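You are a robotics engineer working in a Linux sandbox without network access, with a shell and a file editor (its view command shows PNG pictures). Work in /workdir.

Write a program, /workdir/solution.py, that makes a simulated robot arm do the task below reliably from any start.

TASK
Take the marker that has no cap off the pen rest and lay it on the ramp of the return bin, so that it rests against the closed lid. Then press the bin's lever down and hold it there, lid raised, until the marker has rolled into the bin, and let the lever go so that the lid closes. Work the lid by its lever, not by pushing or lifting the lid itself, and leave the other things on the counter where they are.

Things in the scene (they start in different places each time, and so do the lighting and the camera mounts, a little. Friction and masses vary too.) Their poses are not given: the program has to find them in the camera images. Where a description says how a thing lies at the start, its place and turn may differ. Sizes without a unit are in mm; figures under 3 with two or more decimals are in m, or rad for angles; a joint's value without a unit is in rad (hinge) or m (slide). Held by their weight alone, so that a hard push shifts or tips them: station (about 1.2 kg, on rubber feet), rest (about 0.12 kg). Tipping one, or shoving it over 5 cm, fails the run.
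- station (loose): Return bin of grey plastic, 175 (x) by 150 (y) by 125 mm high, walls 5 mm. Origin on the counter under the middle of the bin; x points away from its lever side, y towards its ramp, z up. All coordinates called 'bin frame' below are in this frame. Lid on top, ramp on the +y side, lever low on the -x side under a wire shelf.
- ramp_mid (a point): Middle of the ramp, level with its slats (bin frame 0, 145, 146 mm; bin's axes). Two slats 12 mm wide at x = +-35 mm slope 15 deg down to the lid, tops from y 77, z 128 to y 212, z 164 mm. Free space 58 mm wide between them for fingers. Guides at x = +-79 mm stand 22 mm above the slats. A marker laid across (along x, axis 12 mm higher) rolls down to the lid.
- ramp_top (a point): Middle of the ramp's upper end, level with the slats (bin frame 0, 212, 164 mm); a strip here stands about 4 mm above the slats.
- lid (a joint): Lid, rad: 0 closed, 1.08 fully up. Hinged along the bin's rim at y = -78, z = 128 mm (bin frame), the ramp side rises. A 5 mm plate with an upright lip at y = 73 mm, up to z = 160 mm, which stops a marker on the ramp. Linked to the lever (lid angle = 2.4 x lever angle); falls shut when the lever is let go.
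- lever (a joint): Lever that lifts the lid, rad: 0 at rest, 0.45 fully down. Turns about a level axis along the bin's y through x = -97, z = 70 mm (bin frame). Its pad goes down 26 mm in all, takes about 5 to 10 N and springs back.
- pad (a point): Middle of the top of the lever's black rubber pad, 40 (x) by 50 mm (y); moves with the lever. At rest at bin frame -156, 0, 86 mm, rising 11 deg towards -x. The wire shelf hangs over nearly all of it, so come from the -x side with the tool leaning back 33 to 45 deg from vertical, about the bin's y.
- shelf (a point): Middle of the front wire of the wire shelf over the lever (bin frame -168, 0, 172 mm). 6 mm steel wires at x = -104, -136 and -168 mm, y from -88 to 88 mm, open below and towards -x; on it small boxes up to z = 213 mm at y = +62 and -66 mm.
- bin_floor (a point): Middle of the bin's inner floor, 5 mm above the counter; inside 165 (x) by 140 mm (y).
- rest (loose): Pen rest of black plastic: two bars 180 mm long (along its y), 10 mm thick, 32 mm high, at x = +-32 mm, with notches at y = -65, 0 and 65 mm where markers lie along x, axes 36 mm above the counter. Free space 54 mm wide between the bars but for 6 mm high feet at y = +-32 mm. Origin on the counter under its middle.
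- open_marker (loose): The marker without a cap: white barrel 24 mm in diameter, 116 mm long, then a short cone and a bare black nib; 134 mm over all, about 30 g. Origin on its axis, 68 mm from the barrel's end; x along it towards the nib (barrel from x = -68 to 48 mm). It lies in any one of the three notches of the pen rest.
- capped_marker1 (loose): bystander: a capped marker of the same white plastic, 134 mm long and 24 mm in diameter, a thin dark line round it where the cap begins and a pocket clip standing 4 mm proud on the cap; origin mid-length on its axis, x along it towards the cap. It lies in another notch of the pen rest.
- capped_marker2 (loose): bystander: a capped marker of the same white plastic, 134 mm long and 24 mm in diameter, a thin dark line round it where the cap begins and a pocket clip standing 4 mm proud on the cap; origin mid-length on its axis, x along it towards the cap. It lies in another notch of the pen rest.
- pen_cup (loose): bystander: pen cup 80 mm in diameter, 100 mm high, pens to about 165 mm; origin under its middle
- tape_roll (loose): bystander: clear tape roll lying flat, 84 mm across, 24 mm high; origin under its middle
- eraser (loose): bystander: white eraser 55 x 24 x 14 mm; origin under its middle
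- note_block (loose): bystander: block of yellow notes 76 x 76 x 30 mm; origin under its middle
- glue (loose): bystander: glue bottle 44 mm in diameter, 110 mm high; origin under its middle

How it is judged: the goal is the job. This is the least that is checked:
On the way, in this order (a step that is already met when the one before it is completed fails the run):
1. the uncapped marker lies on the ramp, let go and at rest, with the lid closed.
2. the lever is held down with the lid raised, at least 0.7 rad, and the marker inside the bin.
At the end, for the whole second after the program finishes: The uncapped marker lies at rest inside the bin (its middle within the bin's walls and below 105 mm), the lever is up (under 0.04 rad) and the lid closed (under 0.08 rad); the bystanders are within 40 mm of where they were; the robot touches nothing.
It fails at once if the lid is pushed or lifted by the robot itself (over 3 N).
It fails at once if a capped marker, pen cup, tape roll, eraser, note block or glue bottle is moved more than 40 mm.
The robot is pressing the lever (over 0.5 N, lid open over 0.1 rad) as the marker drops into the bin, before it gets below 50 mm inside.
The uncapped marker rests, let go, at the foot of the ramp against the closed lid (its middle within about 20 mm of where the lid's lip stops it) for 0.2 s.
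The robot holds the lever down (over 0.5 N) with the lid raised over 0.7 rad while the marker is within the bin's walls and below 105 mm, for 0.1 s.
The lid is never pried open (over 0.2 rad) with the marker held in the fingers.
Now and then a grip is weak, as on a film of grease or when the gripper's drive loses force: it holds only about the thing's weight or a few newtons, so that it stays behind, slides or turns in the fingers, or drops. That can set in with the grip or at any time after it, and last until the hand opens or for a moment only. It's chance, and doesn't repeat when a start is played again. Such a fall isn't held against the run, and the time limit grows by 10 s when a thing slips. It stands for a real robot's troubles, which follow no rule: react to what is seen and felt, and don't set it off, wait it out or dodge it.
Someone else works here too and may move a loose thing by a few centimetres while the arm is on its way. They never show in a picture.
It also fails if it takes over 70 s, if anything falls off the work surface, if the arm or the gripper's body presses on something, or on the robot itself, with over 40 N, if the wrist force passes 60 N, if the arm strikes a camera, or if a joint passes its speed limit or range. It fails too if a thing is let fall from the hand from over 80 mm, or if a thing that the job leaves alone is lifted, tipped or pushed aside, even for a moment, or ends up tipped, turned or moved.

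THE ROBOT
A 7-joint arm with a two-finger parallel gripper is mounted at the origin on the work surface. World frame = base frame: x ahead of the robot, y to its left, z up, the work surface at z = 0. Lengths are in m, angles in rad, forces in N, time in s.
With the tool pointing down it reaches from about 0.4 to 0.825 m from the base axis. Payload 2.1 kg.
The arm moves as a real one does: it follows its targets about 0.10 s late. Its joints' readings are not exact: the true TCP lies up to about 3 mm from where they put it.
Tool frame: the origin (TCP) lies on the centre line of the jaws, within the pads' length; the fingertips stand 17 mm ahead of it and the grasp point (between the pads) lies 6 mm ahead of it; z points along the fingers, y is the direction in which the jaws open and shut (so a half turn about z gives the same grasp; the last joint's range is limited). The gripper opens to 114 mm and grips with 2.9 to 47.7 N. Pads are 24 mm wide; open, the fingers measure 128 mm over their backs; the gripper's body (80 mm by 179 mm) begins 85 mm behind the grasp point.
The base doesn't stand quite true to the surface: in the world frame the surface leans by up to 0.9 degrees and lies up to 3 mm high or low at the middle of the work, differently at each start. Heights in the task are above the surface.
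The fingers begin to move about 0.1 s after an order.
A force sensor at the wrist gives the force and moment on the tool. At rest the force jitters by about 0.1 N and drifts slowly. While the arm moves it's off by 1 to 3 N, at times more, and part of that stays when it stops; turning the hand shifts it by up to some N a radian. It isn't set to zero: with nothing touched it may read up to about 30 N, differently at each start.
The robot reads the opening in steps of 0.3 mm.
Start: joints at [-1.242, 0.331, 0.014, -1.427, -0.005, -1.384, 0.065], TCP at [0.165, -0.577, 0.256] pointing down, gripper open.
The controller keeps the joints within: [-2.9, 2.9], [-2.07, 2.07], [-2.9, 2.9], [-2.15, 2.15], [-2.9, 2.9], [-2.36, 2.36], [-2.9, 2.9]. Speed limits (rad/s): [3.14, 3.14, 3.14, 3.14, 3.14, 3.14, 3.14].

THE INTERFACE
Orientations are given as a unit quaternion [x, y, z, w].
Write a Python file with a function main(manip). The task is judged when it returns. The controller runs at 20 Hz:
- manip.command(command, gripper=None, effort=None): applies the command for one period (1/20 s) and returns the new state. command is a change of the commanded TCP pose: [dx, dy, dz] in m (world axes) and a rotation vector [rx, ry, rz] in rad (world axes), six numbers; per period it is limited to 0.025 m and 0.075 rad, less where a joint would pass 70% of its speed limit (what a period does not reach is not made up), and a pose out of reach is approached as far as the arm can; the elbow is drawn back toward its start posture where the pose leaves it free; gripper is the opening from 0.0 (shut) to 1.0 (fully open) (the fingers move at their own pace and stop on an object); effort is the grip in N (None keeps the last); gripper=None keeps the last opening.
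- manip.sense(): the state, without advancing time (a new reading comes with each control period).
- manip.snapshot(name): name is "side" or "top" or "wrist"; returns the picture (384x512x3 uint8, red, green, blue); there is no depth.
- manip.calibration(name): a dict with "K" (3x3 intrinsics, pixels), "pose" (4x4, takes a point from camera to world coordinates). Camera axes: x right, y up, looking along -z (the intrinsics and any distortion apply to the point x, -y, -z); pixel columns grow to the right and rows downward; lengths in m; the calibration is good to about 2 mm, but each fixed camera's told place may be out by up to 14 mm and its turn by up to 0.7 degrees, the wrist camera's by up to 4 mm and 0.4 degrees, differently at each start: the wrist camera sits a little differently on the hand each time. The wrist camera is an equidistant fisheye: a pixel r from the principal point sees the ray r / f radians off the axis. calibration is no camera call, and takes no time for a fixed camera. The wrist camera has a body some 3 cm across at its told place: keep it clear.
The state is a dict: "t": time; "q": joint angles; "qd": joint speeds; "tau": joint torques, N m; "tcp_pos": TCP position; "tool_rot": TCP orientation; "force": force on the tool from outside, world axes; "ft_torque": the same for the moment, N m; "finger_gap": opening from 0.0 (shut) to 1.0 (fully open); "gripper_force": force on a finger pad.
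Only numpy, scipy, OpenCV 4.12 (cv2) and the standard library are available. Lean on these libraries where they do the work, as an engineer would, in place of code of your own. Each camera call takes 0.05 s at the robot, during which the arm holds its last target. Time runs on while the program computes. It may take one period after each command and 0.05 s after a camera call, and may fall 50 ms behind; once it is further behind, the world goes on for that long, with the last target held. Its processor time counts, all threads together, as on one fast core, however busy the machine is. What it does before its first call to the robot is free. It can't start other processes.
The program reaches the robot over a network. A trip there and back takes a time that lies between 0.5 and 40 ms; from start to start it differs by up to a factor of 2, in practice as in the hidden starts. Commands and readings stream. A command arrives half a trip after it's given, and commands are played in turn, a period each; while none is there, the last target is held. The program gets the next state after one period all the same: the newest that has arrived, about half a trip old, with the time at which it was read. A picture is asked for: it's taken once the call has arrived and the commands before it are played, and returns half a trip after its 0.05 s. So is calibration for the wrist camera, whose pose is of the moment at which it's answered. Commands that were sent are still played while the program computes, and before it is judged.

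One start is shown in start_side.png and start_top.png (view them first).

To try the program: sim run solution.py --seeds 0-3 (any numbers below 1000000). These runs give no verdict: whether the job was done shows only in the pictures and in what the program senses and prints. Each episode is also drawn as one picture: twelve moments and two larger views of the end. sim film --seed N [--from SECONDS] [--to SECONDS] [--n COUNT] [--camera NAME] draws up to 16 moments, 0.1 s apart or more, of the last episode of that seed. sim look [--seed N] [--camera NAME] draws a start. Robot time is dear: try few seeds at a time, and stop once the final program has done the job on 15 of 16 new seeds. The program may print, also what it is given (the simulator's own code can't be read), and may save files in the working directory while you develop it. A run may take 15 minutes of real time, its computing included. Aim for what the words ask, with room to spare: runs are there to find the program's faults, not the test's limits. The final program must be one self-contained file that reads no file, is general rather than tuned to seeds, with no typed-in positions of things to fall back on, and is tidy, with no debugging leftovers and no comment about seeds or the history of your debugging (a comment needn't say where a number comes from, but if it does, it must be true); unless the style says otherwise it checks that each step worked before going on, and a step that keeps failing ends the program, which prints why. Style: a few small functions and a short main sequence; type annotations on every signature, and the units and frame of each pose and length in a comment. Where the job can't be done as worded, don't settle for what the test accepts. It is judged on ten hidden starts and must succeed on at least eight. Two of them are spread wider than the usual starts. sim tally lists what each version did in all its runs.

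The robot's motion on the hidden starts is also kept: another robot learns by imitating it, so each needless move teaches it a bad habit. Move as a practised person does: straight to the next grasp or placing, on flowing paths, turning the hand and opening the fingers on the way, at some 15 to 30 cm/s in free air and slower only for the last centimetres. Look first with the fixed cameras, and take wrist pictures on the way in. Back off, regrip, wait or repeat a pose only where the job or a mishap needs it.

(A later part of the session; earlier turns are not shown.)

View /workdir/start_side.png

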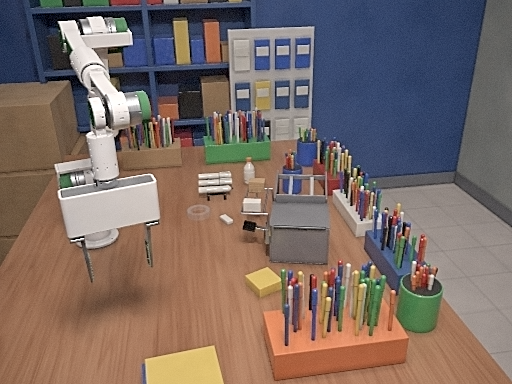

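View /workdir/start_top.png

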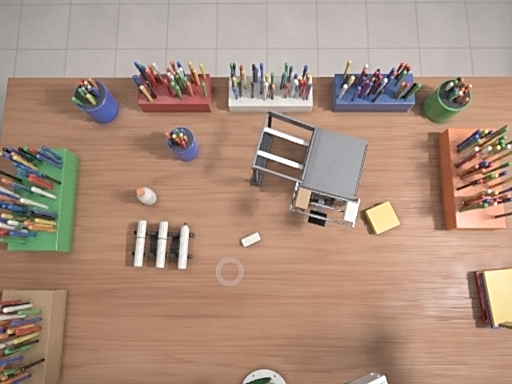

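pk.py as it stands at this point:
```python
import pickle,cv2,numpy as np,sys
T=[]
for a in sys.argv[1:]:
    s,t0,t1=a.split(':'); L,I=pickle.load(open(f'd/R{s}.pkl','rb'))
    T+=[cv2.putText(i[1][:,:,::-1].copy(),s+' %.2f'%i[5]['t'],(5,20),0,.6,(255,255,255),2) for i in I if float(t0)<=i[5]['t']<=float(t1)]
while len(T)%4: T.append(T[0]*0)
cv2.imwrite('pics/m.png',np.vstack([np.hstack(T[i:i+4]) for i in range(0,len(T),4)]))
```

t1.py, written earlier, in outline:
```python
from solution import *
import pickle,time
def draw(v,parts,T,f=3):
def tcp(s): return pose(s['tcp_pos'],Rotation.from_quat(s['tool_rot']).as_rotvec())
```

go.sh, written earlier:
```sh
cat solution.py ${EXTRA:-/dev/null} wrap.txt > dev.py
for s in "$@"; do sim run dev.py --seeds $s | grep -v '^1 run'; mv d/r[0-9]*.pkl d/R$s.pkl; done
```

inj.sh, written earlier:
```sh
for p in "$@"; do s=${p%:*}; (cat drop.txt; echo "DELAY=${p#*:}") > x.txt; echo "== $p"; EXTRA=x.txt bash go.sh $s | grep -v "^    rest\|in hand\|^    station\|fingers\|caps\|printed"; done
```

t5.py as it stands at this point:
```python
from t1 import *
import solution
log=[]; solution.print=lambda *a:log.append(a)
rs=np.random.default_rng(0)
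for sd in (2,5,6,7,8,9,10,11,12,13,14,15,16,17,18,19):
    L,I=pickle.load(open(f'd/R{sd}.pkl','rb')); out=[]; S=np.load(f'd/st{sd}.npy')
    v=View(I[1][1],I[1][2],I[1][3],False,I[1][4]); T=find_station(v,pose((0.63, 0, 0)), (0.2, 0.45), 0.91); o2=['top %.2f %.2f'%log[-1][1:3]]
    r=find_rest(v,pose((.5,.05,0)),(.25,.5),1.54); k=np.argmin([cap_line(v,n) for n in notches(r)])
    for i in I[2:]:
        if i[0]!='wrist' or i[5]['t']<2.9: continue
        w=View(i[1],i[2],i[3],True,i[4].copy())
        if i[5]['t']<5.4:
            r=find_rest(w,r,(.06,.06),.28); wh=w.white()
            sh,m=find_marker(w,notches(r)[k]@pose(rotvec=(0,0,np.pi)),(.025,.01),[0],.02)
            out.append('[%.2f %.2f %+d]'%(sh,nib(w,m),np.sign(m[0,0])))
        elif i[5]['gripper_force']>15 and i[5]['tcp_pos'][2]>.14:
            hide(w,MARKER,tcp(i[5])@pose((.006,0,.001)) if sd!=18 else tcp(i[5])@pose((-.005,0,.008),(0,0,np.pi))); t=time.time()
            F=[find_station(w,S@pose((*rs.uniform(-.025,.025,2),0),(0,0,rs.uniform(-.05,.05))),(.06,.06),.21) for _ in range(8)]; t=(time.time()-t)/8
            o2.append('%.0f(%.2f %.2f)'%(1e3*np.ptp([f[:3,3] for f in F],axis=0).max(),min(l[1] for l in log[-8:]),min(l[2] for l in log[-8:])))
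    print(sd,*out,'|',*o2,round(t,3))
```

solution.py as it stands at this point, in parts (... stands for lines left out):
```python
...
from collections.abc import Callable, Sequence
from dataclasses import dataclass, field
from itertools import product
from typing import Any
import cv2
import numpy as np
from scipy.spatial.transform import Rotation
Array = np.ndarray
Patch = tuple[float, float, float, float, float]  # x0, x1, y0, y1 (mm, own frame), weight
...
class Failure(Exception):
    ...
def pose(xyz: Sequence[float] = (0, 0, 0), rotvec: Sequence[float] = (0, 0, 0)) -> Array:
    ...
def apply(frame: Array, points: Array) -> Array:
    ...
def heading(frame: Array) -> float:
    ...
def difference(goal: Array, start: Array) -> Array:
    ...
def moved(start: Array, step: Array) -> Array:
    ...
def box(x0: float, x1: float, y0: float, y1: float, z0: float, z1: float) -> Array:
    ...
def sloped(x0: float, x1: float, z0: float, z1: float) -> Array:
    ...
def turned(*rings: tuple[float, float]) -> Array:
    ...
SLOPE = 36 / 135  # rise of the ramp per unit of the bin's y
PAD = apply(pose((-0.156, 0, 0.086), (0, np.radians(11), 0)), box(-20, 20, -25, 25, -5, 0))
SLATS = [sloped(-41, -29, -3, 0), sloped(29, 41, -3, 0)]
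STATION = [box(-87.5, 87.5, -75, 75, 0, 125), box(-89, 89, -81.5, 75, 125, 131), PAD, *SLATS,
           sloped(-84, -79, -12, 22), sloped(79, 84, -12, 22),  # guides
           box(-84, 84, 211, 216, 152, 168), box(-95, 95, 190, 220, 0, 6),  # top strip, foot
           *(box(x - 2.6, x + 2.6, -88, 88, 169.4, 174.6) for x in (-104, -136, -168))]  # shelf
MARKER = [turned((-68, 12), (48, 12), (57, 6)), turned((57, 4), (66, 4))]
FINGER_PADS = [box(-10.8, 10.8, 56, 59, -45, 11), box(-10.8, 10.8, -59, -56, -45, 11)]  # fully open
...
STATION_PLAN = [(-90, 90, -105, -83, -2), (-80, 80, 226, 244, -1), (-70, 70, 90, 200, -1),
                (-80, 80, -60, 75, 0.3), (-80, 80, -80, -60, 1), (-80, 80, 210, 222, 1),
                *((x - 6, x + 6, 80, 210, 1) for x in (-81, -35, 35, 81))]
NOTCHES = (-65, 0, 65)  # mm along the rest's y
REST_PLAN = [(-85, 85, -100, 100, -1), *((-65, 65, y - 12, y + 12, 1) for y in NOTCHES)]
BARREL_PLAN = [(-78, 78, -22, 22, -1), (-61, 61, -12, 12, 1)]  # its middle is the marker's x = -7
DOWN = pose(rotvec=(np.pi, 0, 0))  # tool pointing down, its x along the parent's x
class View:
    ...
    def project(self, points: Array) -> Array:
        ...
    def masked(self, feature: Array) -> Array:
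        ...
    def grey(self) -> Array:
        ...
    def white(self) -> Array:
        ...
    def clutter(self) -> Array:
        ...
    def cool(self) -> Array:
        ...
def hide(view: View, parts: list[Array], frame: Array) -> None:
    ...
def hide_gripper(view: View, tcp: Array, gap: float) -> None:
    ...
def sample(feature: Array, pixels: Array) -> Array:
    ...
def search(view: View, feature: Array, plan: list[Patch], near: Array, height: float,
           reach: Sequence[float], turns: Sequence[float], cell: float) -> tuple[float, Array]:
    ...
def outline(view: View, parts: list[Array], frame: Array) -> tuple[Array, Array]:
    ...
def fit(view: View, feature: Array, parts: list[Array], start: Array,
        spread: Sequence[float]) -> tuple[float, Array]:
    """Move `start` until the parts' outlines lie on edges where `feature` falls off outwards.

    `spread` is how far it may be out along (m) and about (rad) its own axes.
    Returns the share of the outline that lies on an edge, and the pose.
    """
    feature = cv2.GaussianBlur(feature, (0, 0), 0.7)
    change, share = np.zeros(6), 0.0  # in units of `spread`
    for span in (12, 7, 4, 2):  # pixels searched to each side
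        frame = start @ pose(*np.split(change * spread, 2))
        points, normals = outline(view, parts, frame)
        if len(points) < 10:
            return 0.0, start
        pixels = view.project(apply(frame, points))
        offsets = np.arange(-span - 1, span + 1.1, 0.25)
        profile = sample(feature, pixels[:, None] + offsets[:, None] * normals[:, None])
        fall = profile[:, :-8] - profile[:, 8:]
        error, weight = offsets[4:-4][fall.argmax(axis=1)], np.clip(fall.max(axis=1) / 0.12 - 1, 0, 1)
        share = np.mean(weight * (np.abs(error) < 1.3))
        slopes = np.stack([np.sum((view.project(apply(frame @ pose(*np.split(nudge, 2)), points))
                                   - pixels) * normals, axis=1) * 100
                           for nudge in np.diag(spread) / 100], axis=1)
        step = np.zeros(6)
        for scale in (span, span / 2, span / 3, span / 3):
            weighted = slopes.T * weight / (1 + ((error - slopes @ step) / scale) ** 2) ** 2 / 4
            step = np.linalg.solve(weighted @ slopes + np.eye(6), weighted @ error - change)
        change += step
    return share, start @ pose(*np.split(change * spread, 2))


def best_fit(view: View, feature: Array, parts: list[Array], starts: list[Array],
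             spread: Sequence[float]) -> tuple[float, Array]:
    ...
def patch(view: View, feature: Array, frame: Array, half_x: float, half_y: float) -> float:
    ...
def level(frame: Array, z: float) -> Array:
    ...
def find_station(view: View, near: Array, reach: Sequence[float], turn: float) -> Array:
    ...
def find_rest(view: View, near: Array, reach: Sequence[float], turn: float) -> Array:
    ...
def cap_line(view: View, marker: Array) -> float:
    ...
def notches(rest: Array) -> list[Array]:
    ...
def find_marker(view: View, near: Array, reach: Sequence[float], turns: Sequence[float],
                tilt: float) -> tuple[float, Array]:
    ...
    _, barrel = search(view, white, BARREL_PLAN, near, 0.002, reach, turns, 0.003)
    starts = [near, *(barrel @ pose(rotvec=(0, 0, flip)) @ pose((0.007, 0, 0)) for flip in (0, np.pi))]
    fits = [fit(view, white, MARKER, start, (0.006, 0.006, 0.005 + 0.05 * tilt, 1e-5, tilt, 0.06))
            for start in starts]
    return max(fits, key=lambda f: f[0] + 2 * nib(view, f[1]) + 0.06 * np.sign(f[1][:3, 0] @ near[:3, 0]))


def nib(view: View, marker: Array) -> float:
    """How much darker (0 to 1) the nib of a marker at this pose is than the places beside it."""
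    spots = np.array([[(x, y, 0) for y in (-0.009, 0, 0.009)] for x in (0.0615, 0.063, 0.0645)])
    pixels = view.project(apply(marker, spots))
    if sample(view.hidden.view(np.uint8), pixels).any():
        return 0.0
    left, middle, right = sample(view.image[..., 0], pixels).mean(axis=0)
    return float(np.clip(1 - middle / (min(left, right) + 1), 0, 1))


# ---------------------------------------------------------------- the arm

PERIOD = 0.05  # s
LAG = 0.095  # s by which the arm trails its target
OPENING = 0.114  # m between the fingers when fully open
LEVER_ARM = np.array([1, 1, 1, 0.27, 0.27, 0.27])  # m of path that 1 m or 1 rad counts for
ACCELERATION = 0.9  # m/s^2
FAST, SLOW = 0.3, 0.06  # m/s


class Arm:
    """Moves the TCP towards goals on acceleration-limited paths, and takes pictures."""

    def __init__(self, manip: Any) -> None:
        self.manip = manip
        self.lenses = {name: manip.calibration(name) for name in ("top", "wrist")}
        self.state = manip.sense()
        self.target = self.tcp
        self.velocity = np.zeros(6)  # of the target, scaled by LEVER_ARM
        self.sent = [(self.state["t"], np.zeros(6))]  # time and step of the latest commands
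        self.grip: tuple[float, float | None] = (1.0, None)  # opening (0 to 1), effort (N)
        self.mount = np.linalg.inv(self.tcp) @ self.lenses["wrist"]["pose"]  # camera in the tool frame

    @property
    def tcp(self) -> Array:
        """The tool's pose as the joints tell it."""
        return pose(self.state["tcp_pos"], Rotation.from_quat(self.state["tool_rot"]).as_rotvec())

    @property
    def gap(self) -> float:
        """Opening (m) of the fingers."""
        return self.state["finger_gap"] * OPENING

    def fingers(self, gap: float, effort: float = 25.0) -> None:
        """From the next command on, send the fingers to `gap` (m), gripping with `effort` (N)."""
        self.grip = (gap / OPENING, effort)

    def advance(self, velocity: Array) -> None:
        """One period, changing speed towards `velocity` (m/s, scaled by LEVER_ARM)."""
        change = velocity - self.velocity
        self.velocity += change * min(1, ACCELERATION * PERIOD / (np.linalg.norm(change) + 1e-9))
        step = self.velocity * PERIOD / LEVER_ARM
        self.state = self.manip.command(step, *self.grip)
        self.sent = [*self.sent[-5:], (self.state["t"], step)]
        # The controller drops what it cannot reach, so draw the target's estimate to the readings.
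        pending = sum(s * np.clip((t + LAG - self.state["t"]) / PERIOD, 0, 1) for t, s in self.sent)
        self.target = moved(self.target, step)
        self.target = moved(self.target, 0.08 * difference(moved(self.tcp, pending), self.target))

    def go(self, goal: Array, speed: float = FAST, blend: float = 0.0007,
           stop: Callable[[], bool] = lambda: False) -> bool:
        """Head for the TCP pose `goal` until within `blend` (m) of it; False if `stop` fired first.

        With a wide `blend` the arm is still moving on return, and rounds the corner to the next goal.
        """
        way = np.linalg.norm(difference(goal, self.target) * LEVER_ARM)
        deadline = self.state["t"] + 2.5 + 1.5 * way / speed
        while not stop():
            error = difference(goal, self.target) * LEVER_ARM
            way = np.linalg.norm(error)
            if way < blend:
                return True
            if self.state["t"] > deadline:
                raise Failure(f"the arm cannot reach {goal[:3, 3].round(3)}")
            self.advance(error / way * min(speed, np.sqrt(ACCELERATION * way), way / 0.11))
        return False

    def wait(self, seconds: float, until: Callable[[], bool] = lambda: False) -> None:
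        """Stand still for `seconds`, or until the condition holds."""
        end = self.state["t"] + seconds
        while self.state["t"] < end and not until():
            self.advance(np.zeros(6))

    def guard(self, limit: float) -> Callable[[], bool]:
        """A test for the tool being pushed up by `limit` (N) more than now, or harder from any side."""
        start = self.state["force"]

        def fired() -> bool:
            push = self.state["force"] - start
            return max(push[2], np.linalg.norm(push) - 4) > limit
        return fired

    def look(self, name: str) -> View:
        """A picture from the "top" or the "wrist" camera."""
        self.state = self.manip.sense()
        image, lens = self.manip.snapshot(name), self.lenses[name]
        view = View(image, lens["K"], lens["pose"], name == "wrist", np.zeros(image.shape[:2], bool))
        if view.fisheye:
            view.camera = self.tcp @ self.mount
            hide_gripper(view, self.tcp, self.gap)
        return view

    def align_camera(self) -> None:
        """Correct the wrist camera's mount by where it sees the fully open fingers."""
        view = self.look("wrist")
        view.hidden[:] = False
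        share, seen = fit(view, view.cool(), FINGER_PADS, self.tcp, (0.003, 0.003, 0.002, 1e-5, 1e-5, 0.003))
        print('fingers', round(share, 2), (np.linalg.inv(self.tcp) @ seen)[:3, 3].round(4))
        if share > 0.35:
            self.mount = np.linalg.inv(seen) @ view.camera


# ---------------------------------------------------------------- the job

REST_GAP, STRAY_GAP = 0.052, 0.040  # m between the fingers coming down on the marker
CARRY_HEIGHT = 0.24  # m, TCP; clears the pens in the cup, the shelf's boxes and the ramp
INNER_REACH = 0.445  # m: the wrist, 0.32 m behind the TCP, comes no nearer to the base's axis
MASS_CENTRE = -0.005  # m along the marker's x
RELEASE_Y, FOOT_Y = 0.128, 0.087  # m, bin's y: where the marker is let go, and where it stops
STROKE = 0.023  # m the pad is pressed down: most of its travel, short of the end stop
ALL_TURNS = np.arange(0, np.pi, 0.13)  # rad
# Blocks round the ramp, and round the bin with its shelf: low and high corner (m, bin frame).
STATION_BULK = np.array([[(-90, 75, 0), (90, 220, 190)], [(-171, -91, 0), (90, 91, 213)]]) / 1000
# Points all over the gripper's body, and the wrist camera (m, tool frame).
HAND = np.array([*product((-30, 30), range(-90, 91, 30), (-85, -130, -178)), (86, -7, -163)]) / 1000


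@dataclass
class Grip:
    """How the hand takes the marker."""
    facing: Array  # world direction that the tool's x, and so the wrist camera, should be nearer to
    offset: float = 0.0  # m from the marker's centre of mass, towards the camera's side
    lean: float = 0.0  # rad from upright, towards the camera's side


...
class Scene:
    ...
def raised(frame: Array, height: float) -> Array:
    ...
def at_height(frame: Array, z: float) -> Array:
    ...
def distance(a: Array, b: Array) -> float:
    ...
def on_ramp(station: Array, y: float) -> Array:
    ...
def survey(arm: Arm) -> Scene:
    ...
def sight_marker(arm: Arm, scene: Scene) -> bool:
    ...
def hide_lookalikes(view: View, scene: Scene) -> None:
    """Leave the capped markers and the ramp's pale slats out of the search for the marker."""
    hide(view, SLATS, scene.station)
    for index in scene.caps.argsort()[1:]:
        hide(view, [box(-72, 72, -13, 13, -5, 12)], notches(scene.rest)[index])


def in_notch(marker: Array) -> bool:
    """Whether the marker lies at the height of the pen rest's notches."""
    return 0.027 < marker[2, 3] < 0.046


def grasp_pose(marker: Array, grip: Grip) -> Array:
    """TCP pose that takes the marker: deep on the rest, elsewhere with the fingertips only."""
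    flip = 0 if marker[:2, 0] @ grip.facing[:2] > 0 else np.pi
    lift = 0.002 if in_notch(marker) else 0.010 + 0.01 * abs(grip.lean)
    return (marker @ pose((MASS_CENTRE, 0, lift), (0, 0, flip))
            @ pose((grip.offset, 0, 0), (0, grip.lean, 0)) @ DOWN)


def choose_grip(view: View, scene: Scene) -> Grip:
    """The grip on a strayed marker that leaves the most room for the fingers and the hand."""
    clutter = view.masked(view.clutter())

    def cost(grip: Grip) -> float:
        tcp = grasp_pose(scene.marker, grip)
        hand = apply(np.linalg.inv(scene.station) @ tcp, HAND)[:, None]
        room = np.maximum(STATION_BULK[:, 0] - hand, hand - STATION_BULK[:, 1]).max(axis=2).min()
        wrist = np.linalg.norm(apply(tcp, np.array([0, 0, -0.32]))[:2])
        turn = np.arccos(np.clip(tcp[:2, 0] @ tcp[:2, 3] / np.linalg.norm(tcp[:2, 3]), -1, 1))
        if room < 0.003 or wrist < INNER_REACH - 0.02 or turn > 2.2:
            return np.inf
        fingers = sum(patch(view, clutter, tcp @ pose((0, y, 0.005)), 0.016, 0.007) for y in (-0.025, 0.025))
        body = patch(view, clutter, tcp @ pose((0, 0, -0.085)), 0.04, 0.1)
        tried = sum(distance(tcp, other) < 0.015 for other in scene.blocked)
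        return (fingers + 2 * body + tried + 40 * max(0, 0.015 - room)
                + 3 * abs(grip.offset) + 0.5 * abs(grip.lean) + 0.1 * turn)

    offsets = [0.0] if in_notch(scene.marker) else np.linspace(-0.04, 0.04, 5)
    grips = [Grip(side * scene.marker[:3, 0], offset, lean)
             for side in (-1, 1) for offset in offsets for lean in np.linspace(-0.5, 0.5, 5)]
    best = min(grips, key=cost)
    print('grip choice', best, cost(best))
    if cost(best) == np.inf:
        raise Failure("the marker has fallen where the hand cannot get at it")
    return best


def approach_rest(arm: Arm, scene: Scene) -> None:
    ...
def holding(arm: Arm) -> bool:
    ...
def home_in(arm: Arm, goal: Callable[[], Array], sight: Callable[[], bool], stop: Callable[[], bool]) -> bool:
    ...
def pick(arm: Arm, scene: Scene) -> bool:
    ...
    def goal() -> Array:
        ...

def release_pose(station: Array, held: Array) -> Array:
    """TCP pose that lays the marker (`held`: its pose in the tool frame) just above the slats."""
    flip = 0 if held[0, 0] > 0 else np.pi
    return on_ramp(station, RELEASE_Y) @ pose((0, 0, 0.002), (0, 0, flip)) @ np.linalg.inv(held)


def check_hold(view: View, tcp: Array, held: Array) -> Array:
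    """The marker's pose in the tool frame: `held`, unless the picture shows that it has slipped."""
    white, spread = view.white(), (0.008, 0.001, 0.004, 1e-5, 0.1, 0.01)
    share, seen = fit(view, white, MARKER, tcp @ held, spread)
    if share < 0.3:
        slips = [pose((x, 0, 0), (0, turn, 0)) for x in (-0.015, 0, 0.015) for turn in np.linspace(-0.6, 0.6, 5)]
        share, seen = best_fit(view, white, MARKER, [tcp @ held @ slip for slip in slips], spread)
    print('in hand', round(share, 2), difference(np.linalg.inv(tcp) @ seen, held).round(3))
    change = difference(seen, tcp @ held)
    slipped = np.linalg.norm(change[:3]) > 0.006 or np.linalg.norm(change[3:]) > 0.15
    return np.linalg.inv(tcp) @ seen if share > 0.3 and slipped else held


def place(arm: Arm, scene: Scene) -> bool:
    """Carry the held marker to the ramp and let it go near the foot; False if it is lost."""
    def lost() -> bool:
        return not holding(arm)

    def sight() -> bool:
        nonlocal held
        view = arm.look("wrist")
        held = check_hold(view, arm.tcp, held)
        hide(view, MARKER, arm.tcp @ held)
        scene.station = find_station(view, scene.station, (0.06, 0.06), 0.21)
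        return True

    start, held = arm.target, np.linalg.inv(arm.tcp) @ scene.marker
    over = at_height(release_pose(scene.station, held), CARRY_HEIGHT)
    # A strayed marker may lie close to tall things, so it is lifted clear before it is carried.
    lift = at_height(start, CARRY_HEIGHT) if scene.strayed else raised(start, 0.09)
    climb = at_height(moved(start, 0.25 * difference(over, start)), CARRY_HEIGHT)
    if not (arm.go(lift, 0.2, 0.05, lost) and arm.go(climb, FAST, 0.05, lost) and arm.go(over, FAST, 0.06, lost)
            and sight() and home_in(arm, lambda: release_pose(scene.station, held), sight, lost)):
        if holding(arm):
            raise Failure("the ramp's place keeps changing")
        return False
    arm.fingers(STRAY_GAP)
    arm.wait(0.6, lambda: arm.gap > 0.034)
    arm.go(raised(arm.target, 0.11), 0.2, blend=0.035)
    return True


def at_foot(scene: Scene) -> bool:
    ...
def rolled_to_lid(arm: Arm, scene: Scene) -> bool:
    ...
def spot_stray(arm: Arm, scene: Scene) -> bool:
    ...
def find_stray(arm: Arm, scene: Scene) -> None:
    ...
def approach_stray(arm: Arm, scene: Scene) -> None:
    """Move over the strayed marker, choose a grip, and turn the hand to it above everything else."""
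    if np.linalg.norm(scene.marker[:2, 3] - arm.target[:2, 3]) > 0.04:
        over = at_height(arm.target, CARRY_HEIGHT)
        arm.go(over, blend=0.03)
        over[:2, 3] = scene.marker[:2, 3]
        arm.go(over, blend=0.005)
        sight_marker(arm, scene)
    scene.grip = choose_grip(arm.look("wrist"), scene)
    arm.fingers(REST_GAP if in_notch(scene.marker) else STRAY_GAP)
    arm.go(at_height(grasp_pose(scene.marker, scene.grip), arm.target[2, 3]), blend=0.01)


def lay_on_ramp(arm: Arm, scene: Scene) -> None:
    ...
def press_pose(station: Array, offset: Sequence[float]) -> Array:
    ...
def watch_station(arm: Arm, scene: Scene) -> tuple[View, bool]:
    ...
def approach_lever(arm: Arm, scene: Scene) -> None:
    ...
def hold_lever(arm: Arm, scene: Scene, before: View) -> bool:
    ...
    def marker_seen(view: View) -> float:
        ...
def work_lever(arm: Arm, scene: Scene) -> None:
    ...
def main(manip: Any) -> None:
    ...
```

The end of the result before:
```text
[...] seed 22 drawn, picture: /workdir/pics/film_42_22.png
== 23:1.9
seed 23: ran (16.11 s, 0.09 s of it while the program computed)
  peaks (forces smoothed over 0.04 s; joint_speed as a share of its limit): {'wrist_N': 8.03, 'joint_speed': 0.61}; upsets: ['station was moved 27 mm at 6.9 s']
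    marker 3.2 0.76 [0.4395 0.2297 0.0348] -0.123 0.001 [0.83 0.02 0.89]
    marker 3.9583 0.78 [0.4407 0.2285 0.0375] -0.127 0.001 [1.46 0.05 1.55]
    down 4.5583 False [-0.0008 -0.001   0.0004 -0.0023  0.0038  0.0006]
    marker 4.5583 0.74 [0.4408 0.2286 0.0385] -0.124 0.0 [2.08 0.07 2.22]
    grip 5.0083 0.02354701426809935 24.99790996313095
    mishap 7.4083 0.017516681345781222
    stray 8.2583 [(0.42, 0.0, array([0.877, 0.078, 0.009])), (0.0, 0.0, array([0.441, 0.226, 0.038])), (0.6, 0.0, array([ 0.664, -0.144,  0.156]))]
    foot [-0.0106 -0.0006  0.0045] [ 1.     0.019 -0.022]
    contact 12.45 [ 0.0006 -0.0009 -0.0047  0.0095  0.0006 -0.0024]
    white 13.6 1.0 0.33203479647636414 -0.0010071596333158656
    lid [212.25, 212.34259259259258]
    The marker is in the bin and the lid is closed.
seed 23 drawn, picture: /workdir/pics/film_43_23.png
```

```bash
cd /workdir; python3 pk.py 18:7.5:26 21:8:8.5 23:8:8.5 22:8:8.5
```

View /workdir/pics/m.png

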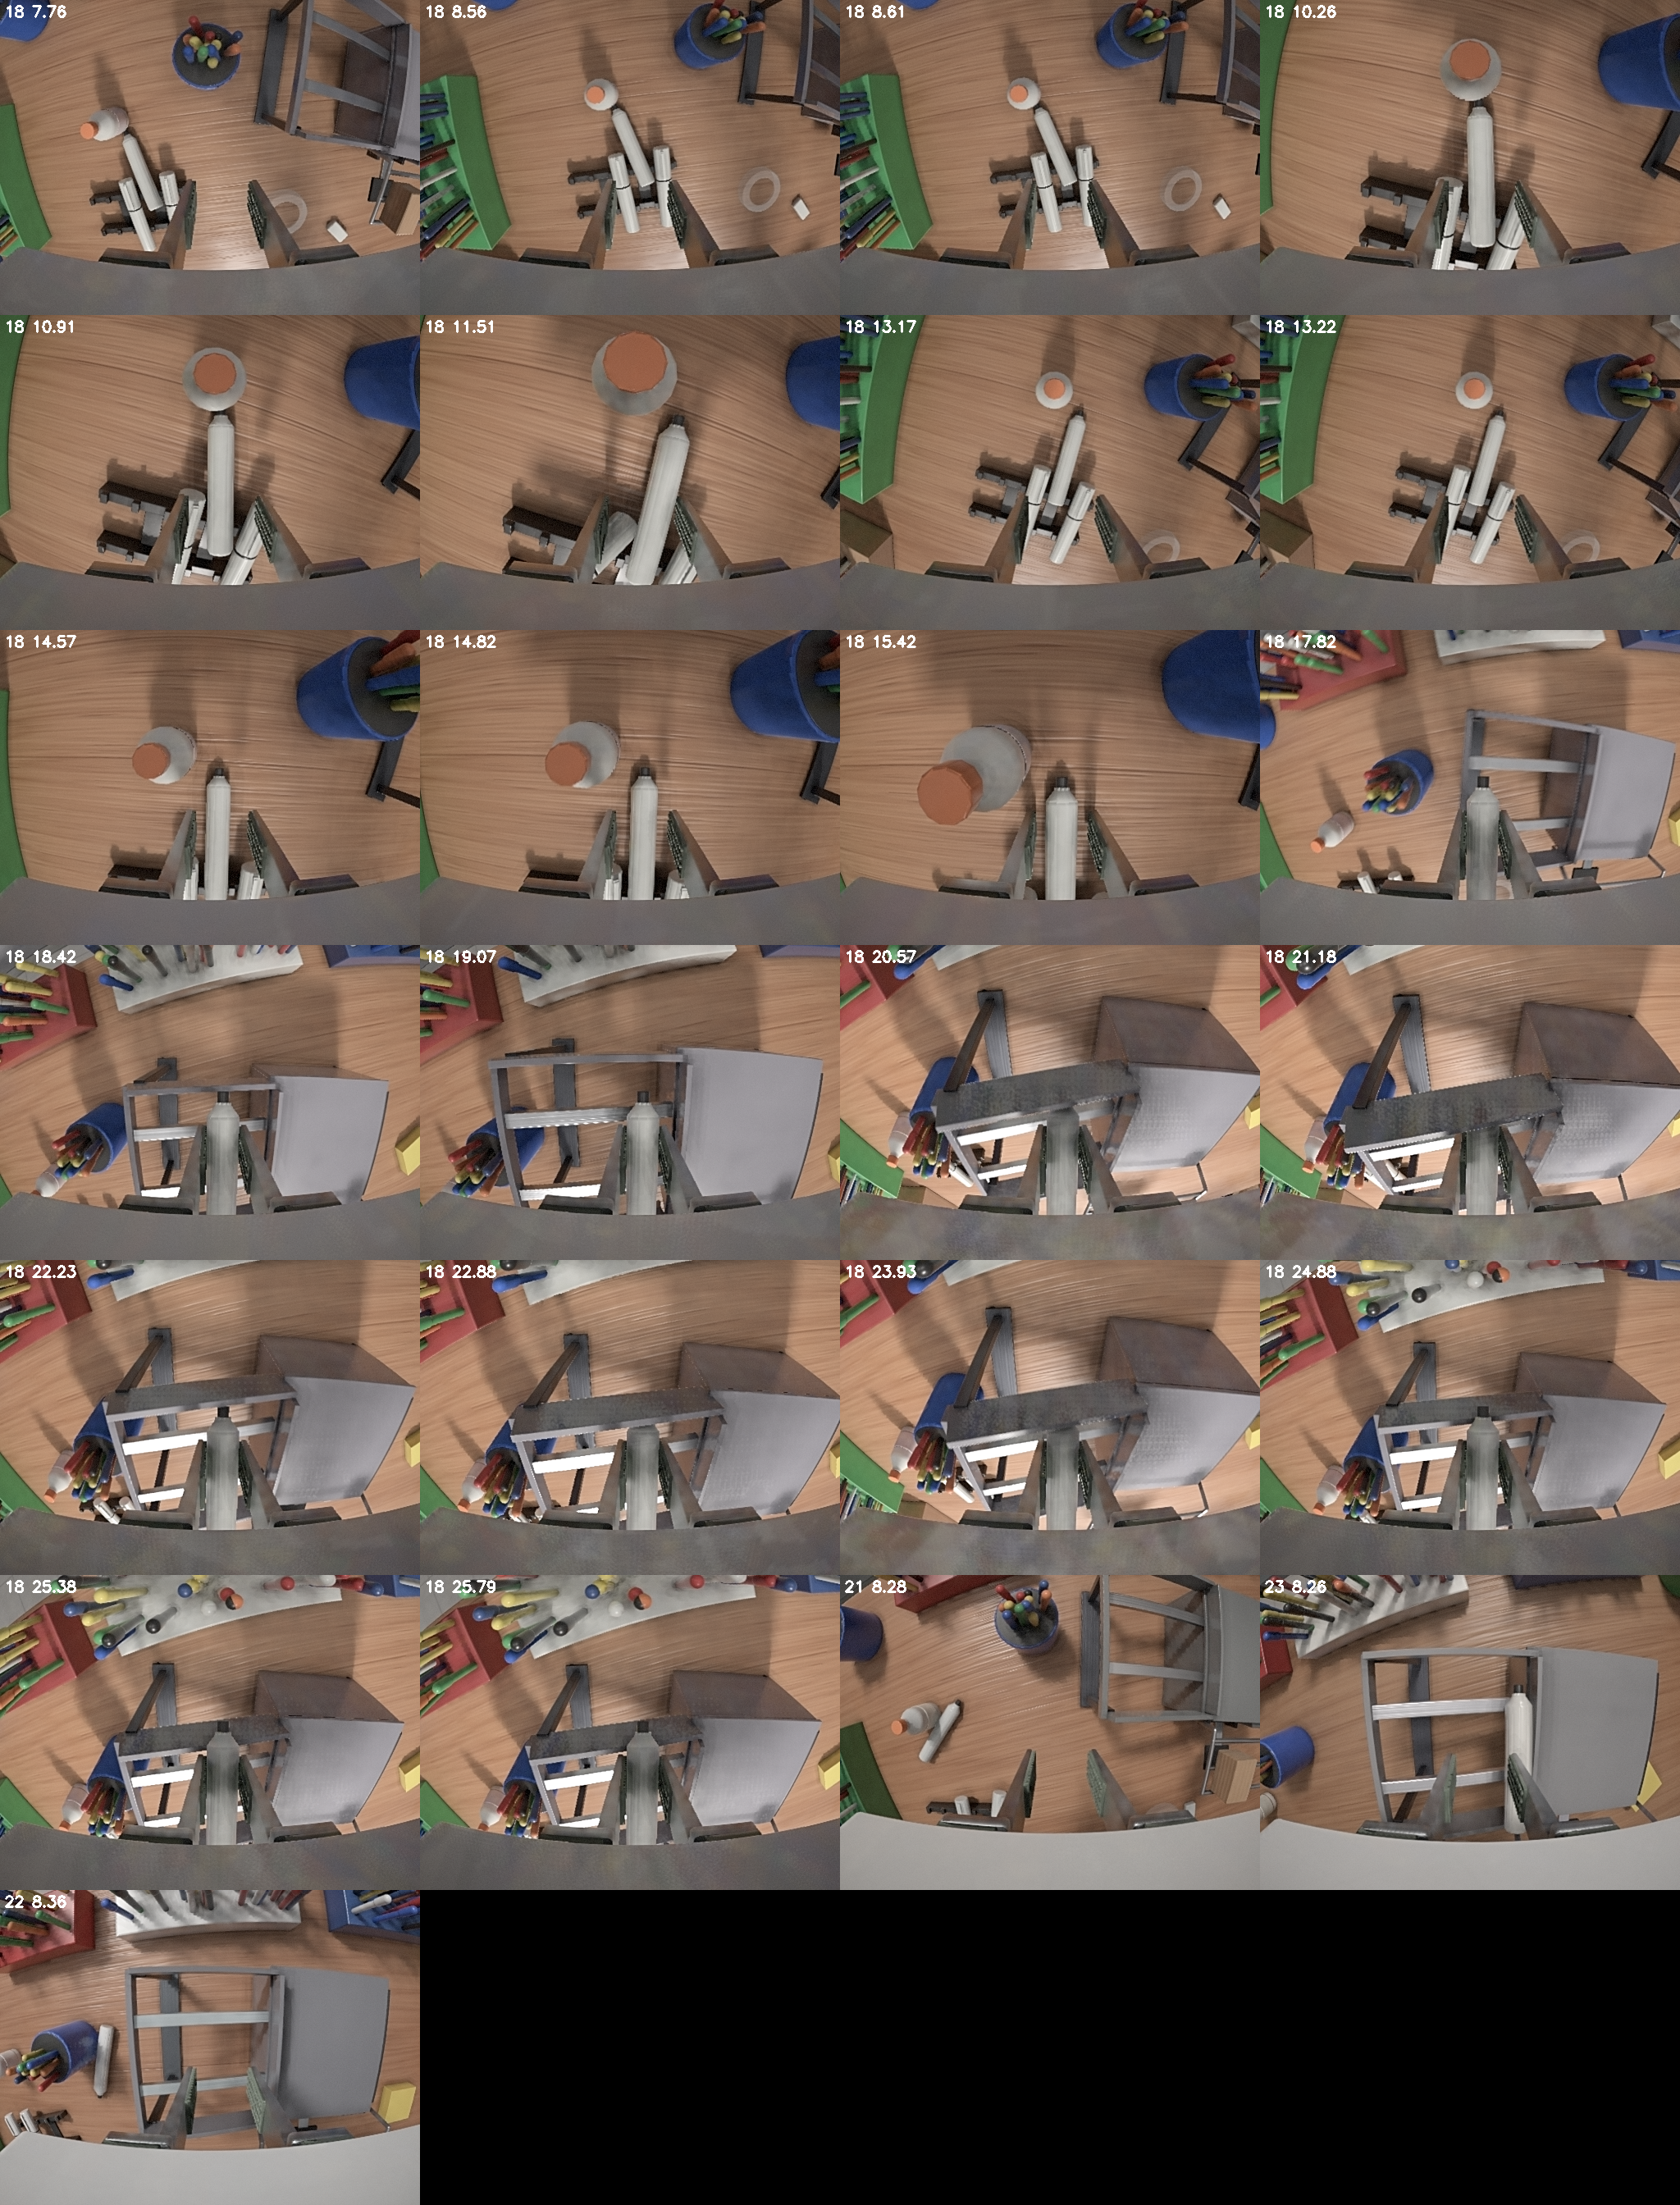

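```bash
cd /workdir; python3 - <<'E'
s=open('solution.py').read()
def rep(a,b,new):
    global s
    i=s.index(a); j=s.index(b,i); s=s[:i]+new+s[j:]
s=s.replace("share = np.mean(weight * (np.abs(error) < 1.3))","share = float(np.sum(weight * (np.abs(error) < 1.3))) / max(len(points), 70)")
rep("def nib(","# ---------------------------------------------------------------- the arm",'''def nib(view: View, marker: Array) -> float:
    """How much darker and greyer (0 to about 1) the marker's nib is than the places beside it."""
    spots = np.array([[(x, y, 0) for y in (-0.009, 0, 0.009)] for x in (0.060, 0.0615, 0.063)])
    pixels = view.project(apply(marker, spots))
    if sample(view.hidden.view(np.uint8), pixels).any():
        return 0.0
    red, green, _ = sample(view.image, pixels).mean(axis=0).T + 1
    darker = 1 - red[1] / red[::2].min()
    greyer = green[1] / red[1] - (green / red)[::2].max()
    return float(max(0, darker) + 2 * max(0, greyer)) if darker > -0.1 else 0.0


''')
rep("def in_notch","def grasp_pose","")
s=s.replace("    lean: float = 0.0  # rad from upright, towards the camera's side\n","    lean: float = 0.0  # rad from upright, towards the camera's side\n    deep: bool = True  # False: with the fingertips only, as there is no room under the marker\n")
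s=s.replace("0.002 if in_notch(marker) else","0.002 if grip.deep else").replace("takes the marker: deep on the rest, elsewhere with the fingertips only.","takes a marker at this pose with this grip.")
s=s.replace('''    offsets = [0.0] if in_notch(scene.marker) else np.linspace(-0.04, 0.04, 5)
    grips = [Grip(side * scene.marker[:3, 0], offset, lean)
''','''    in_notch = np.linalg.norm((scene.marker - notches(scene.rest)[scene.caps.argmin()])[:3, 3]) < 0.015
    offsets = [0.0] if in_notch else np.linspace(-0.04, 0.04, 5)
    grips = [Grip(side * scene.marker[:3, 0], offset, lean, in_notch)
''').replace("REST_GAP if in_notch(scene.marker) else","REST_GAP if scene.grip.deep else")
rep("def check_hold","def place",'''def check_hold(view: View, tcp: Array, held: Array) -> Array:
    """The marker's pose in the tool frame: `held`, unless the picture shows that it has slipped."""
    white, spread = view.white(), (0.008, 0.001, 0.004, 1e-5, 0.1, 0.01)
    as_gripped, _ = fit(view, white, MARKER, tcp @ held, (0.003, 0.001, 0.003, 1e-5, 0.03, 0.01))
    print('in hand', round(as_gripped, 2))
    if as_gripped > 0.25:
        return held
    slips = [pose((x, 0, 0), (0, turn, 0)) for x in (-0.015, 0, 0.015) for turn in np.linspace(-0.6, 0.6, 5)]
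    share, seen = best_fit(view, white, MARKER, [tcp @ held @ slip for slip in slips], spread)
    print('in hand', round(share, 2), difference(np.linalg.inv(tcp) @ seen, held).round(3))
    return np.linalg.inv(tcp) @ seen if share > as_gripped + 0.15 else held


''')
s=s.replace('''    def sight() -> bool:
        nonlocal held
        view = arm.look("wrist")
        held = check_hold(view, arm.tcp, held)
''','''    def sight(view: View | None = None) -> bool:
        view = view or arm.look("wrist")
''')
rep("    if not (arm.go(lift, 0.2","    arm.fingers(STRAY_GAP)\n    arm.wait(0.6",'''    if not (arm.go(lift, 0.2, 0.05, lost) and arm.go(climb, FAST, 0.05, lost) and arm.go(over, FAST, 0.06, lost)):
        return False
    first = arm.look("wrist")
    held = check_hold(first, arm.tcp, held)
    sight(first)
    if not home_in(arm, lambda: release_pose(scene.station, held), sight, lost):
        if holding(arm):
            raise Failure("the ramp's place keeps changing")
        return False
''')
open('solution.py','w').write(s)
E
cat > t6.py <<'E'
from t1 import *
import solution
def V(sd,t):
    L,I=pickle.load(open(f'd/R{sd}.pkl','rb')); i=min(I,key=lambda i:abs(i[5]['t']-t)); return View(i[1],i[2],i[3],True,i[4].copy()),i[5]
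for sd,t,p,a in [(18,7.76,(.537,.327,.03),.3),(18,8.56,(.537,.327,.03),.3),(18,13.17,(.534,.313,.025),.06),(18,14.57,(.534,.313,.017),.06),(18,14.82,(.534,.313,.017),.06),(18,15.42,(.534,.313,.017),.06),(21,8.28,(.629,.399,.01),-.92),(21,15.46,(.632,.397,.01),-.92),(21,19.52,(.63,.4,.01),-.92),(22,8.36,(.65,.181,.01),2.83),(22,9.4,(.652,.181,.01),2.83),(22,11.06,(.652,.181,.01),2.83),(22,11.66,(.652,.181,.01),2.83),(23,8.26,(.668,-.144,.15),-.2),(17,7.85,(.42,.085,.01),-.67),(17,10.2,(.42,.088,.01),-.67),(19,7.83,(.587,.01,.01),.03)]:
    w,s=V(sd,t); wh=w.white(); _,b=search(w,wh,BARREL_PLAN,pose(p,(0,0,a)),.002,(.04,.06),np.linspace(-.5,.5,9),.003)
    F=[fit(w,wh,MARKER,b@pose(rotvec=(0,0,f))@pose((.007,0,0)),(0.006, 0.006, 0.01, 1e-5, .1, 0.06)) for f in (0,np.pi)]
    print(sd,t,*['%.2f nib %.2f z %.3f p %.2f |'%(f[0],nib(w,f[1]),f[1][2,3],f[1][2,0]) for f in F])
for sd in (2,5,6,7,8,9,10,11,13,14,16,17,19,20,23):
    L,I=pickle.load(open(f'd/R{sd}.pkl','rb'))
    i=[i for i in I if i[0]=='wrist' and i[5]['gripper_force']>15]
    if i: i=i[0]; print(sd,end=' '); check_hold(View(i[1],i[2],i[3],True,i[4]),tcp(i[5]),pose((.006,0,.001 if sd not in(17,19) else .009),(np.pi,0,0)))
E
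python3 t6.py;  OMP_NUM_THREADS=1 python3 t5.py | cut -c1-55
```

```text
18 7.76 0.76 nib 0.28 z 0.030 p 0.00 | 0.70 nib 0.00 z 0.028 p -0.02 |
18 8.56 0.79 nib 0.00 z 0.028 p -0.01 | 0.71 nib 0.00 z 0.026 p -0.01 |
18 13.17 0.78 nib 0.00 z 0.025 p -0.03 | 0.73 nib 0.00 z 0.024 p 0.02 |
18 14.57 0.73 nib 0.56 z 0.017 p -0.03 | 0.91 nib 0.00 z 0.018 p 0.03 |
18 14.82 0.70 nib 0.44 z 0.017 p -0.02 | 0.79 nib 0.00 z 0.019 p 0.03 |
18 15.42 0.62 nib 0.44 z 0.018 p -0.01 | 0.52 nib 0.00 z 0.022 p 0.00 |
21 8.28 0.73 nib 0.31 z 0.006 p 0.02 | 0.73 nib 0.00 z 0.008 p -0.01 |
21 15.46 0.69 nib 0.00 z 0.008 p 0.00 | 0.58 nib 0.00 z 0.006 p -0.00 |
21 19.52 0.63 nib 0.50 z 0.011 p 0.01 | 0.54 nib 0.00 z 0.011 p -0.00 |
22 8.36 0.80 nib 0.00 z 0.008 p -0.02 | 0.72 nib 0.02 z 0.007 p 0.02 |
22 9.4 0.74 nib 0.00 z 0.008 p -0.00 | 0.64 nib 0.00 z 0.007 p 0.01 |
22 11.06 0.70 nib 0.41 z 0.011 p -0.00 | 0.61 nib 0.00 z 0.008 p 0.05 |
22 11.66 0.68 nib 0.52 z 0.011 p 0.01 | 0.62 nib 0.03 z 0.010 p 0.02 |
23 8.26 0.61 nib 0.00 z 0.155 p 0.01 | 0.68 nib 0.00 z 0.158 p 0.04 |
17 7.85 0.77 nib 0.00 z 0.010 p 0.00 | 0.72 nib 0.03 z 0.007 p -0.00 |
17 10.2 0.70 nib 0.76 z 0.012 p 0.02 | 0.73 nib 0.00 z 0.012 p -0.02 |
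19 7.83 0.66 nib 0.00 z 0.007 p 0.01 | 0.55 nib 0.07 z 0.007 p -0.02 |
2 in hand 0.47
5 in hand 0.32
6 in hand 0.35
7 in hand 0.51
8 in hand 0.45
9 in hand 0.32
10 in hand 0.33
11 in hand 0.42
13 in hand 0.36
14 in hand 0.32
16 in hand 0.4
17 in hand 0.38
19 in hand 0.43
20 in hand 0.36
23 in hand 0.42
2 [0.70 0.63 +1] [0.73 0.93 +1] [0.71 0.93 +1] | top 0.
5 [0.74 0.66 +1] [0.66 0.77 +1] [0.65 0.67 +1] | top 0.
6 [0.70 0.04 -1] [0.75 0.65 +1] [0.75 0.81 +1] | top 0.
7 [0.75 0.65 +1] [0.80 0.76 +1] [0.75 0.73 +1] | top 0.
8 [0.78 0.71 +1] [0.77 0.80 +1] [0.71 0.85 +1] | top 0.
9 [0.51 0.48 +1] [0.71 0.52 +1] [0.65 0.59 +1] | top 0.
10 [0.70 0.70 +1] [0.67 0.83 +1] [0.67 0.89 +1] | top 0
11 [0.78 0.41 +1] [0.78 0.81 +1] [0.75 0.93 +1] | top 0
12 [0.64 0.56 +1] [0.80 0.76 +1] [0.74 0.76 +1] | top 0
13 [0.57 0.62 +1] [0.67 0.61 +1] [0.71 0.47 +1] | top 0
14 [0.76 0.58 +1] [0.76 0.61 +1] [0.67 0.59 +1] | top 0
15 [0.60 0.46 +1] [0.76 0.65 +1] [0.76 0.67 +1] | top 0
16 [0.75 0.56 +1] [0.72 0.76 +1] [0.72 0.75 +1] | top 0
17 [0.71 0.69 +1] [0.69 0.75 +1] [0.65 0.58 +1] | top 0
18 [0.78 0.65 +1] [0.77 0.64 +1] [0.72 0.82 +1] | top 0
19 [0.74 0.47 +1] [0.76 0.83 +1] [0.72 0.89 +1] | top 0
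```

```bash
cd /workdir; sed -i 's/ + 2 \* max(0, greyer)) if darker > -0.1 else 0.0/ + 2 * max(0, greyer))/' solution.py; python3 t6.py | head -17 | awk '{print $1,$2,$5,$13}' | tr '\n' ';'; echo;  OMP_NUM_THREADS=1 python3 t5.py | grep -c -- '-1\]'
cat > turn.txt <<'E'

_sv=survey; _pl=place
def survey(arm):
    s=_sv(arm); s.grip.lean=0.4; return s
def place(arm,scene):
    if not scene.strayed: scene.marker=arm.tcp@pose((0.005,0,0.002),(np.pi,0,0))
    return _pl(arm,scene)
E
EXTRA=turn.txt bash go.sh 24 | grep -v "^    rest\|^    station"
cp drop.txt drop0.txt; cat >> drop.txt <<'E'
_sp=spot_stray
def spot_stray(arm,scene):
    if 'sp' not in _inj: _inj['sp']=1; return False
    return _sp(arm,scene)
E
bash inj.sh 25:0.6; cp drop0.txt drop.txt; bash inj.sh 18:0.8 26:1.3 27:0.5
```

```text
18 7.76 0.28 0.00;18 8.56 0.31 0.00;18 13.17 0.44 0.00;18 14.57 0.56 0.00;18 14.82 0.44 0.00;18 15.42 0.44 0.00;21 8.28 0.31 0.13;21 15.46 0.37 0.00;21 19.52 0.50 0.00;22 8.36 0.31 0.02;22 9.4 0.00 0.00;22 11.06 0.41 0.00;22 11.66 0.52 0.03;23 8.26 0.15 0.00;17 7.85 0.32 0.03;17 10.2 0.76 0.00;19 7.83 0.25 0.07;
0
seed 24: ran (18.26 s, 0.14 s of it while the program computed)
  peaks (forces smoothed over 0.04 s; joint_speed as a share of its limit): {'wrist_N': 9.26, 'joint_speed': 0.48}; upsets: ['station was moved 35 mm at 7.7 s']
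  printed:
    fingers 0.8 [ 0.0032 -0.003   0.001 ]
    caps [0.16 0.13 0.04]
    marker 3.525 0.8 [0.4285 0.3264 0.0349] -0.195 0.002 [0.82 0.79 0.05]
    marker 4.2333 0.71 [0.4265 0.3261 0.0353] -0.204 0.002 [1.3  1.21 0.06]
    down 4.8833 False [-0.0008  0.0002  0.0018  0.0009  0.0032 -0.0002]
    marker 4.8833 0.67 [0.4294 0.3254 0.0385] -0.2 0.007 [1.69 1.59 0.08]
    grip 5.3333 0.02354701426809935 24.92756881555806
    in hand 0.11
    in hand 0.43 [ 0.001 -0.001 -0.005 -0.002  0.42  -0.007]
    down 9.65 False [-0.0006 -0.0004  0.002  -0.0014  0.0021  0.0007]
    rolled 10.4583 0.54
    foot [ 0.0002 -0.0003  0.002 ] [ 1.    -0.02   0.001]
    contact 14.6583 [ 0.0009 -0.0008 -0.0033  0.0121 -0.0001 -0.0035]
    white 15.7583 1.0 0.4875224530696869 -0.0021798421417008884
    lid [144.91203703703704, 145.46759259259258]
    The marker is in the bin and the lid is closed.
seed 24 drawn, picture: /workdir/pics/film_44_24.png
== 25:0.6
seed 25: ran (25.4 s, 0.08 s of it while the program computed)
  peaks (forces smoothed over 0.04 s; joint_speed as a share of its limit): {'wrist_N': 9.34, 'joint_speed': 0.59}
    marker 3.45 0.76 [0.4731 0.2762 0.0354] 0.19 -0.0 [0.03 0.84 0.87]
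    marker 4.2083 0.77 [0.4741 0.275  0.0366] 0.194 0.0 [0.06 1.48 1.58]
    down 4.8583 False [ 0.0003  0.      0.0013 -0.0003 -0.0001  0.0026]
    marker 4.8583 0.69 [0.474  0.2749 0.0371] 0.192 -0.001 [0.08 2.18 2.32]
    grip 5.3083 0.02354701426809935 24.999014139175415
    mishap 6.4083 0.017516681345781222
    top stray 0.5603010654449463 [0.55  0.135 0.   ]
    stray 11.6583 [(0.8, 0.5, array([0.569, 0.139, 0.011])), (0.0, 0.0, array([0.462, 0.341, 0.038])), (0.49, 0.02, array([ 0.727, -0.008,  0.138]))]
    foot [-0.132   0.191  -0.1318] [0.919 0.394 0.017]
    grip choice Grip(facing=array([0.96973868, 0.24363813, 0.01572773]), offset=np.float64(-0.04), lean=np.float64(0.0), deep=np.False_) 0.34016953642508835
    marker 13.1917 0.77 [0.5679 0.139  0.0116] 0.25 0.0 [0.08 2.18 2.32]
    down 13.7917 False [ 0.0001 -0.0005  0.0017  0.0001 -0.0014 -0.0011]
    marker 13.7917 0.73 [0.5685 0.1391 0.0119] 0.247 0.0 [0.08 2.18 2.32]
    grip 14.1417 0.02354701426809935 24.99984472990036
    down 17.05 False [-0.0003  0.      0.0013 -0.0003  0.0013 -0.0001]
    rolled 17.85 0.71
    foot [-0.0043  0.0011 -0.0014] [ 1.    -0.001  0.   ]
    contact 21.8 [ 0.0004 -0.0007 -0.002   0.0113  0.005  -0.0027]
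    white 22.95 1.0 0.36801812052726746 3.613730242893465e-05
    lid [190.97222222222223, 190.90277777777777]
    The marker is in the bin and the lid is closed.
seed 25 drawn, picture: /workdir/pics/film_45_25.png
== 18:0.8
seed 18: ran (25.22 s, 0.15 s of it while the program computed)
  peaks (forces smoothed over 0.04 s; joint_speed as a share of its limit): {'wrist_N': 7.51, 'joint_speed': 0.61}; upsets: ['station was moved 35 mm at 14.6 s']
    marker 3.8 0.78 [0.4568 0.4177 0.0376] 0.075 -0.0 [0.77 0.78 0.02]
    marker 4.5583 0.71 [0.4564 0.4149 0.0367] 0.069 -0.0 [1.51 1.5  0.02]
    down 5.2083 False [-0.0003  0.0006  0.0018 -0.      0.0004  0.0028]
    marker 5.2083 0.71 [0.4571 0.4149 0.0382] 0.069 0.001 [2.26 2.18 0.03]
    grip 5.6583 0.02354701426809935 24.997784793376923
    mishap 6.9583 0.017516681345781222
    stray 7.7583 [(0.77, 0.3, array([0.552, 0.324, 0.014])), (0.51, 0.05, array([0.534, 0.316, 0.035])), (0.18, 0.19, array([0.687, 0.031, 0.145]))]
    foot [-0.1788  0.2954 -0.129 ] [ 0.961  0.277 -0.018]
    marker 8.5917 0.77 [0.553  0.3201 0.0133] 0.061 0.0 [2.26 2.18 0.03]
    grip choice Grip(facing=array([0.99814347, 0.06090652, 0.        ]), offset=np.float64(0.019999999999999997), lean=np.float64(0.0), deep=np.False_) 0.41794820398212823
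    marker 10.0917 0.67 [0.5587 0.3186 0.0129] 0.091 0.0 [2.26 2.18 0.03]
    marker 10.5917 0.68 [0.5591 0.3184 0.0138] 0.094 0.0 [2.26 2.18 0.03]
    down 11.2417 False [-0.0005 -0.0012  0.0017 -0.0011  0.0017 -0.0029]
    marker 11.2417 0.61 [0.5581 0.3185 0.0141] 0.092 0.0 [2.26 2.18 0.03]
    grip 11.6 0.02354701426809935 24.886102974414825
    down 14.9167 False [-0.0005  0.0012  0.0011 -0.0001  0.002   0.0009]
    down 16.5167 False [-0.0002 -0.0004  0.0011 -0.      0.0019 -0.0006]
    rolled 17.3167 0.68
    foot [ 0.0029 -0.0012  0.0013] [1.    0.007 0.001]
    contact 21.525 [ 0.0002  0.0007 -0.0055  0.0116  0.0049 -0.002 ]
    white 22.725 1.0 0.1099054217338562 -0.002193300942094731
    lid [169.47916666666666, 168.47916666666666]
    The marker is in the bin and the lid is closed.
seed 18 drawn, picture: /workdir/pics/film_46_18.png
== 26:1.3
seed 26: ran (13.22 s, 0.16 s of it while the program computed)
  peaks (forces smoothed over 0.04 s; joint_speed as a share of its limit): {'wrist_N': 2.04, 'joint_speed': 0.24}
    marker 3.15 0.56 [0.3951 0.2599 0.0371] -0.169 -0.001 [0.81 0.76 0.02]
    marker 3.9083 0.78 [0.3943 0.2599 0.0317] -0.152 0.002 [1.34 1.29 0.03]
    down 4.6083 False [ 0.0001 -0.0003  0.0024 -0.0008  0.0008  0.0012]
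    marker 4.6083 0.76 [0.3942 0.2596 0.033 ] -0.15 0.001 [2.02 1.99 0.09]
    grip 5.0583 0.02354701426809935 24.998026192188263
    mishap 6.9083 0.017516681345781222
    stray 7.7083 [(0.35, 0.0, array([ 0.602, -0.127,  0.006])), (0.0, 0.02, array([0.407, 0.183, 0.038])), (0.34, 0.0, array([ 0.604, -0.156,  0.141]))]
    top stray 0.6430513262748718 [ 0.475 -0.06   0.   ]
    stray 11.7417 [(0.79, 0.19, array([ 0.498, -0.066,  0.008])), (0.0, 0.0, array([0.384, 0.196, 0.038])), (0.3, 0.0, array([ 0.607, -0.133,  0.146]))]
    foot [-0.0517  0.1407 -0.1351] [1.    0.002 0.005]
    grip choice Grip(facing=array([-0.99812414,  0.06101246, -0.00506844]), offset=np.float64(-0.04), lean=np.float64(-0.5), deep=np.False_) inf
    Stopped: the marker has fallen where the hand cannot get at it
seed 26 drawn, picture: /workdir/pics/film_47_26.png
== 27:0.5
seed 27: ran (25.15 s, 0.07 s of it while the program computed)
  peaks (forces smoothed over 0.04 s; joint_speed as a share of its limit): {'wrist_N': 7.79, 'joint_speed': 0.6}; upsets: ['station was moved 32 mm at 15.3 s']
    marker 3.75 0.79 [0.4697 0.4184 0.0369] -0.129 -0.001 [0.96 0.87 0.01]
    marker 4.5083 0.79 [0.4704 0.4166 0.0393] -0.131 0.0 [1.5  1.5  0.02]
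    down 5.1583 False [-0.0001  0.0001  0.0015 -0.0003  0.0007  0.0019]
    marker 5.1583 0.74 [0.4706 0.4168 0.0403] -0.133 -0.0 [2.06 2.06 0.03]
    grip 5.6083 0.02354701426809935 24.999874234199524
    mishap 6.6583 0.017516681345781222
    stray 7.4583 [(0.83, 0.38, array([0.477, 0.475, 0.013])), (0.81, 0.37, array([0.482, 0.46 , 0.034])), (0.44, 0.05, array([0.66 , 0.04 , 0.138]))]
    foot [-0.287   0.5028 -0.1303] [ 0.146  0.989 -0.036]
    marker 8.5833 0.86 [0.478  0.4711 0.0135] 1.218 0.0 [2.06 2.06 0.03]
    grip choice Grip(facing=array([0.34539551, 0.93845721, 0.        ]), offset=np.float64(0.0), lean=np.float64(0.0), deep=np.False_) 0.35960808470241906
    marker 11.2333 0.75 [0.4794 0.4706 0.0149] 1.213 0.0 [2.06 2.06 0.03]
    down 11.8333 False [-0.0013 -0.0008  0.0014 -0.0017  0.0023 -0.0029]
    marker 11.8333 0.7 [0.4792 0.4711 0.0147] 1.214 0.0 [2.06 2.06 0.03]
    grip 12.1917 0.02354701426809935 25.000446438789368
    down 16.5917 False [ 0.0002  0.0009  0.0025  0.0002 -0.0023  0.0036]
    rolled 17.3917 0.65
    foot [ 0.0015 -0.0005  0.0012] [ 1.    -0.002  0.001]
    contact 21.4917 [ 0.0006 -0.0001 -0.0051  0.0122  0.0037 -0.0029]
    white 22.6417 1.0 0.16364425420761108 6.229743785515773e-05
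    lid [173.33333333333334, 173.1689814814815]
    The marker is in the bin and the lid is closed.
seed 27 drawn, picture: /workdir/pics/film_48_27.png
```

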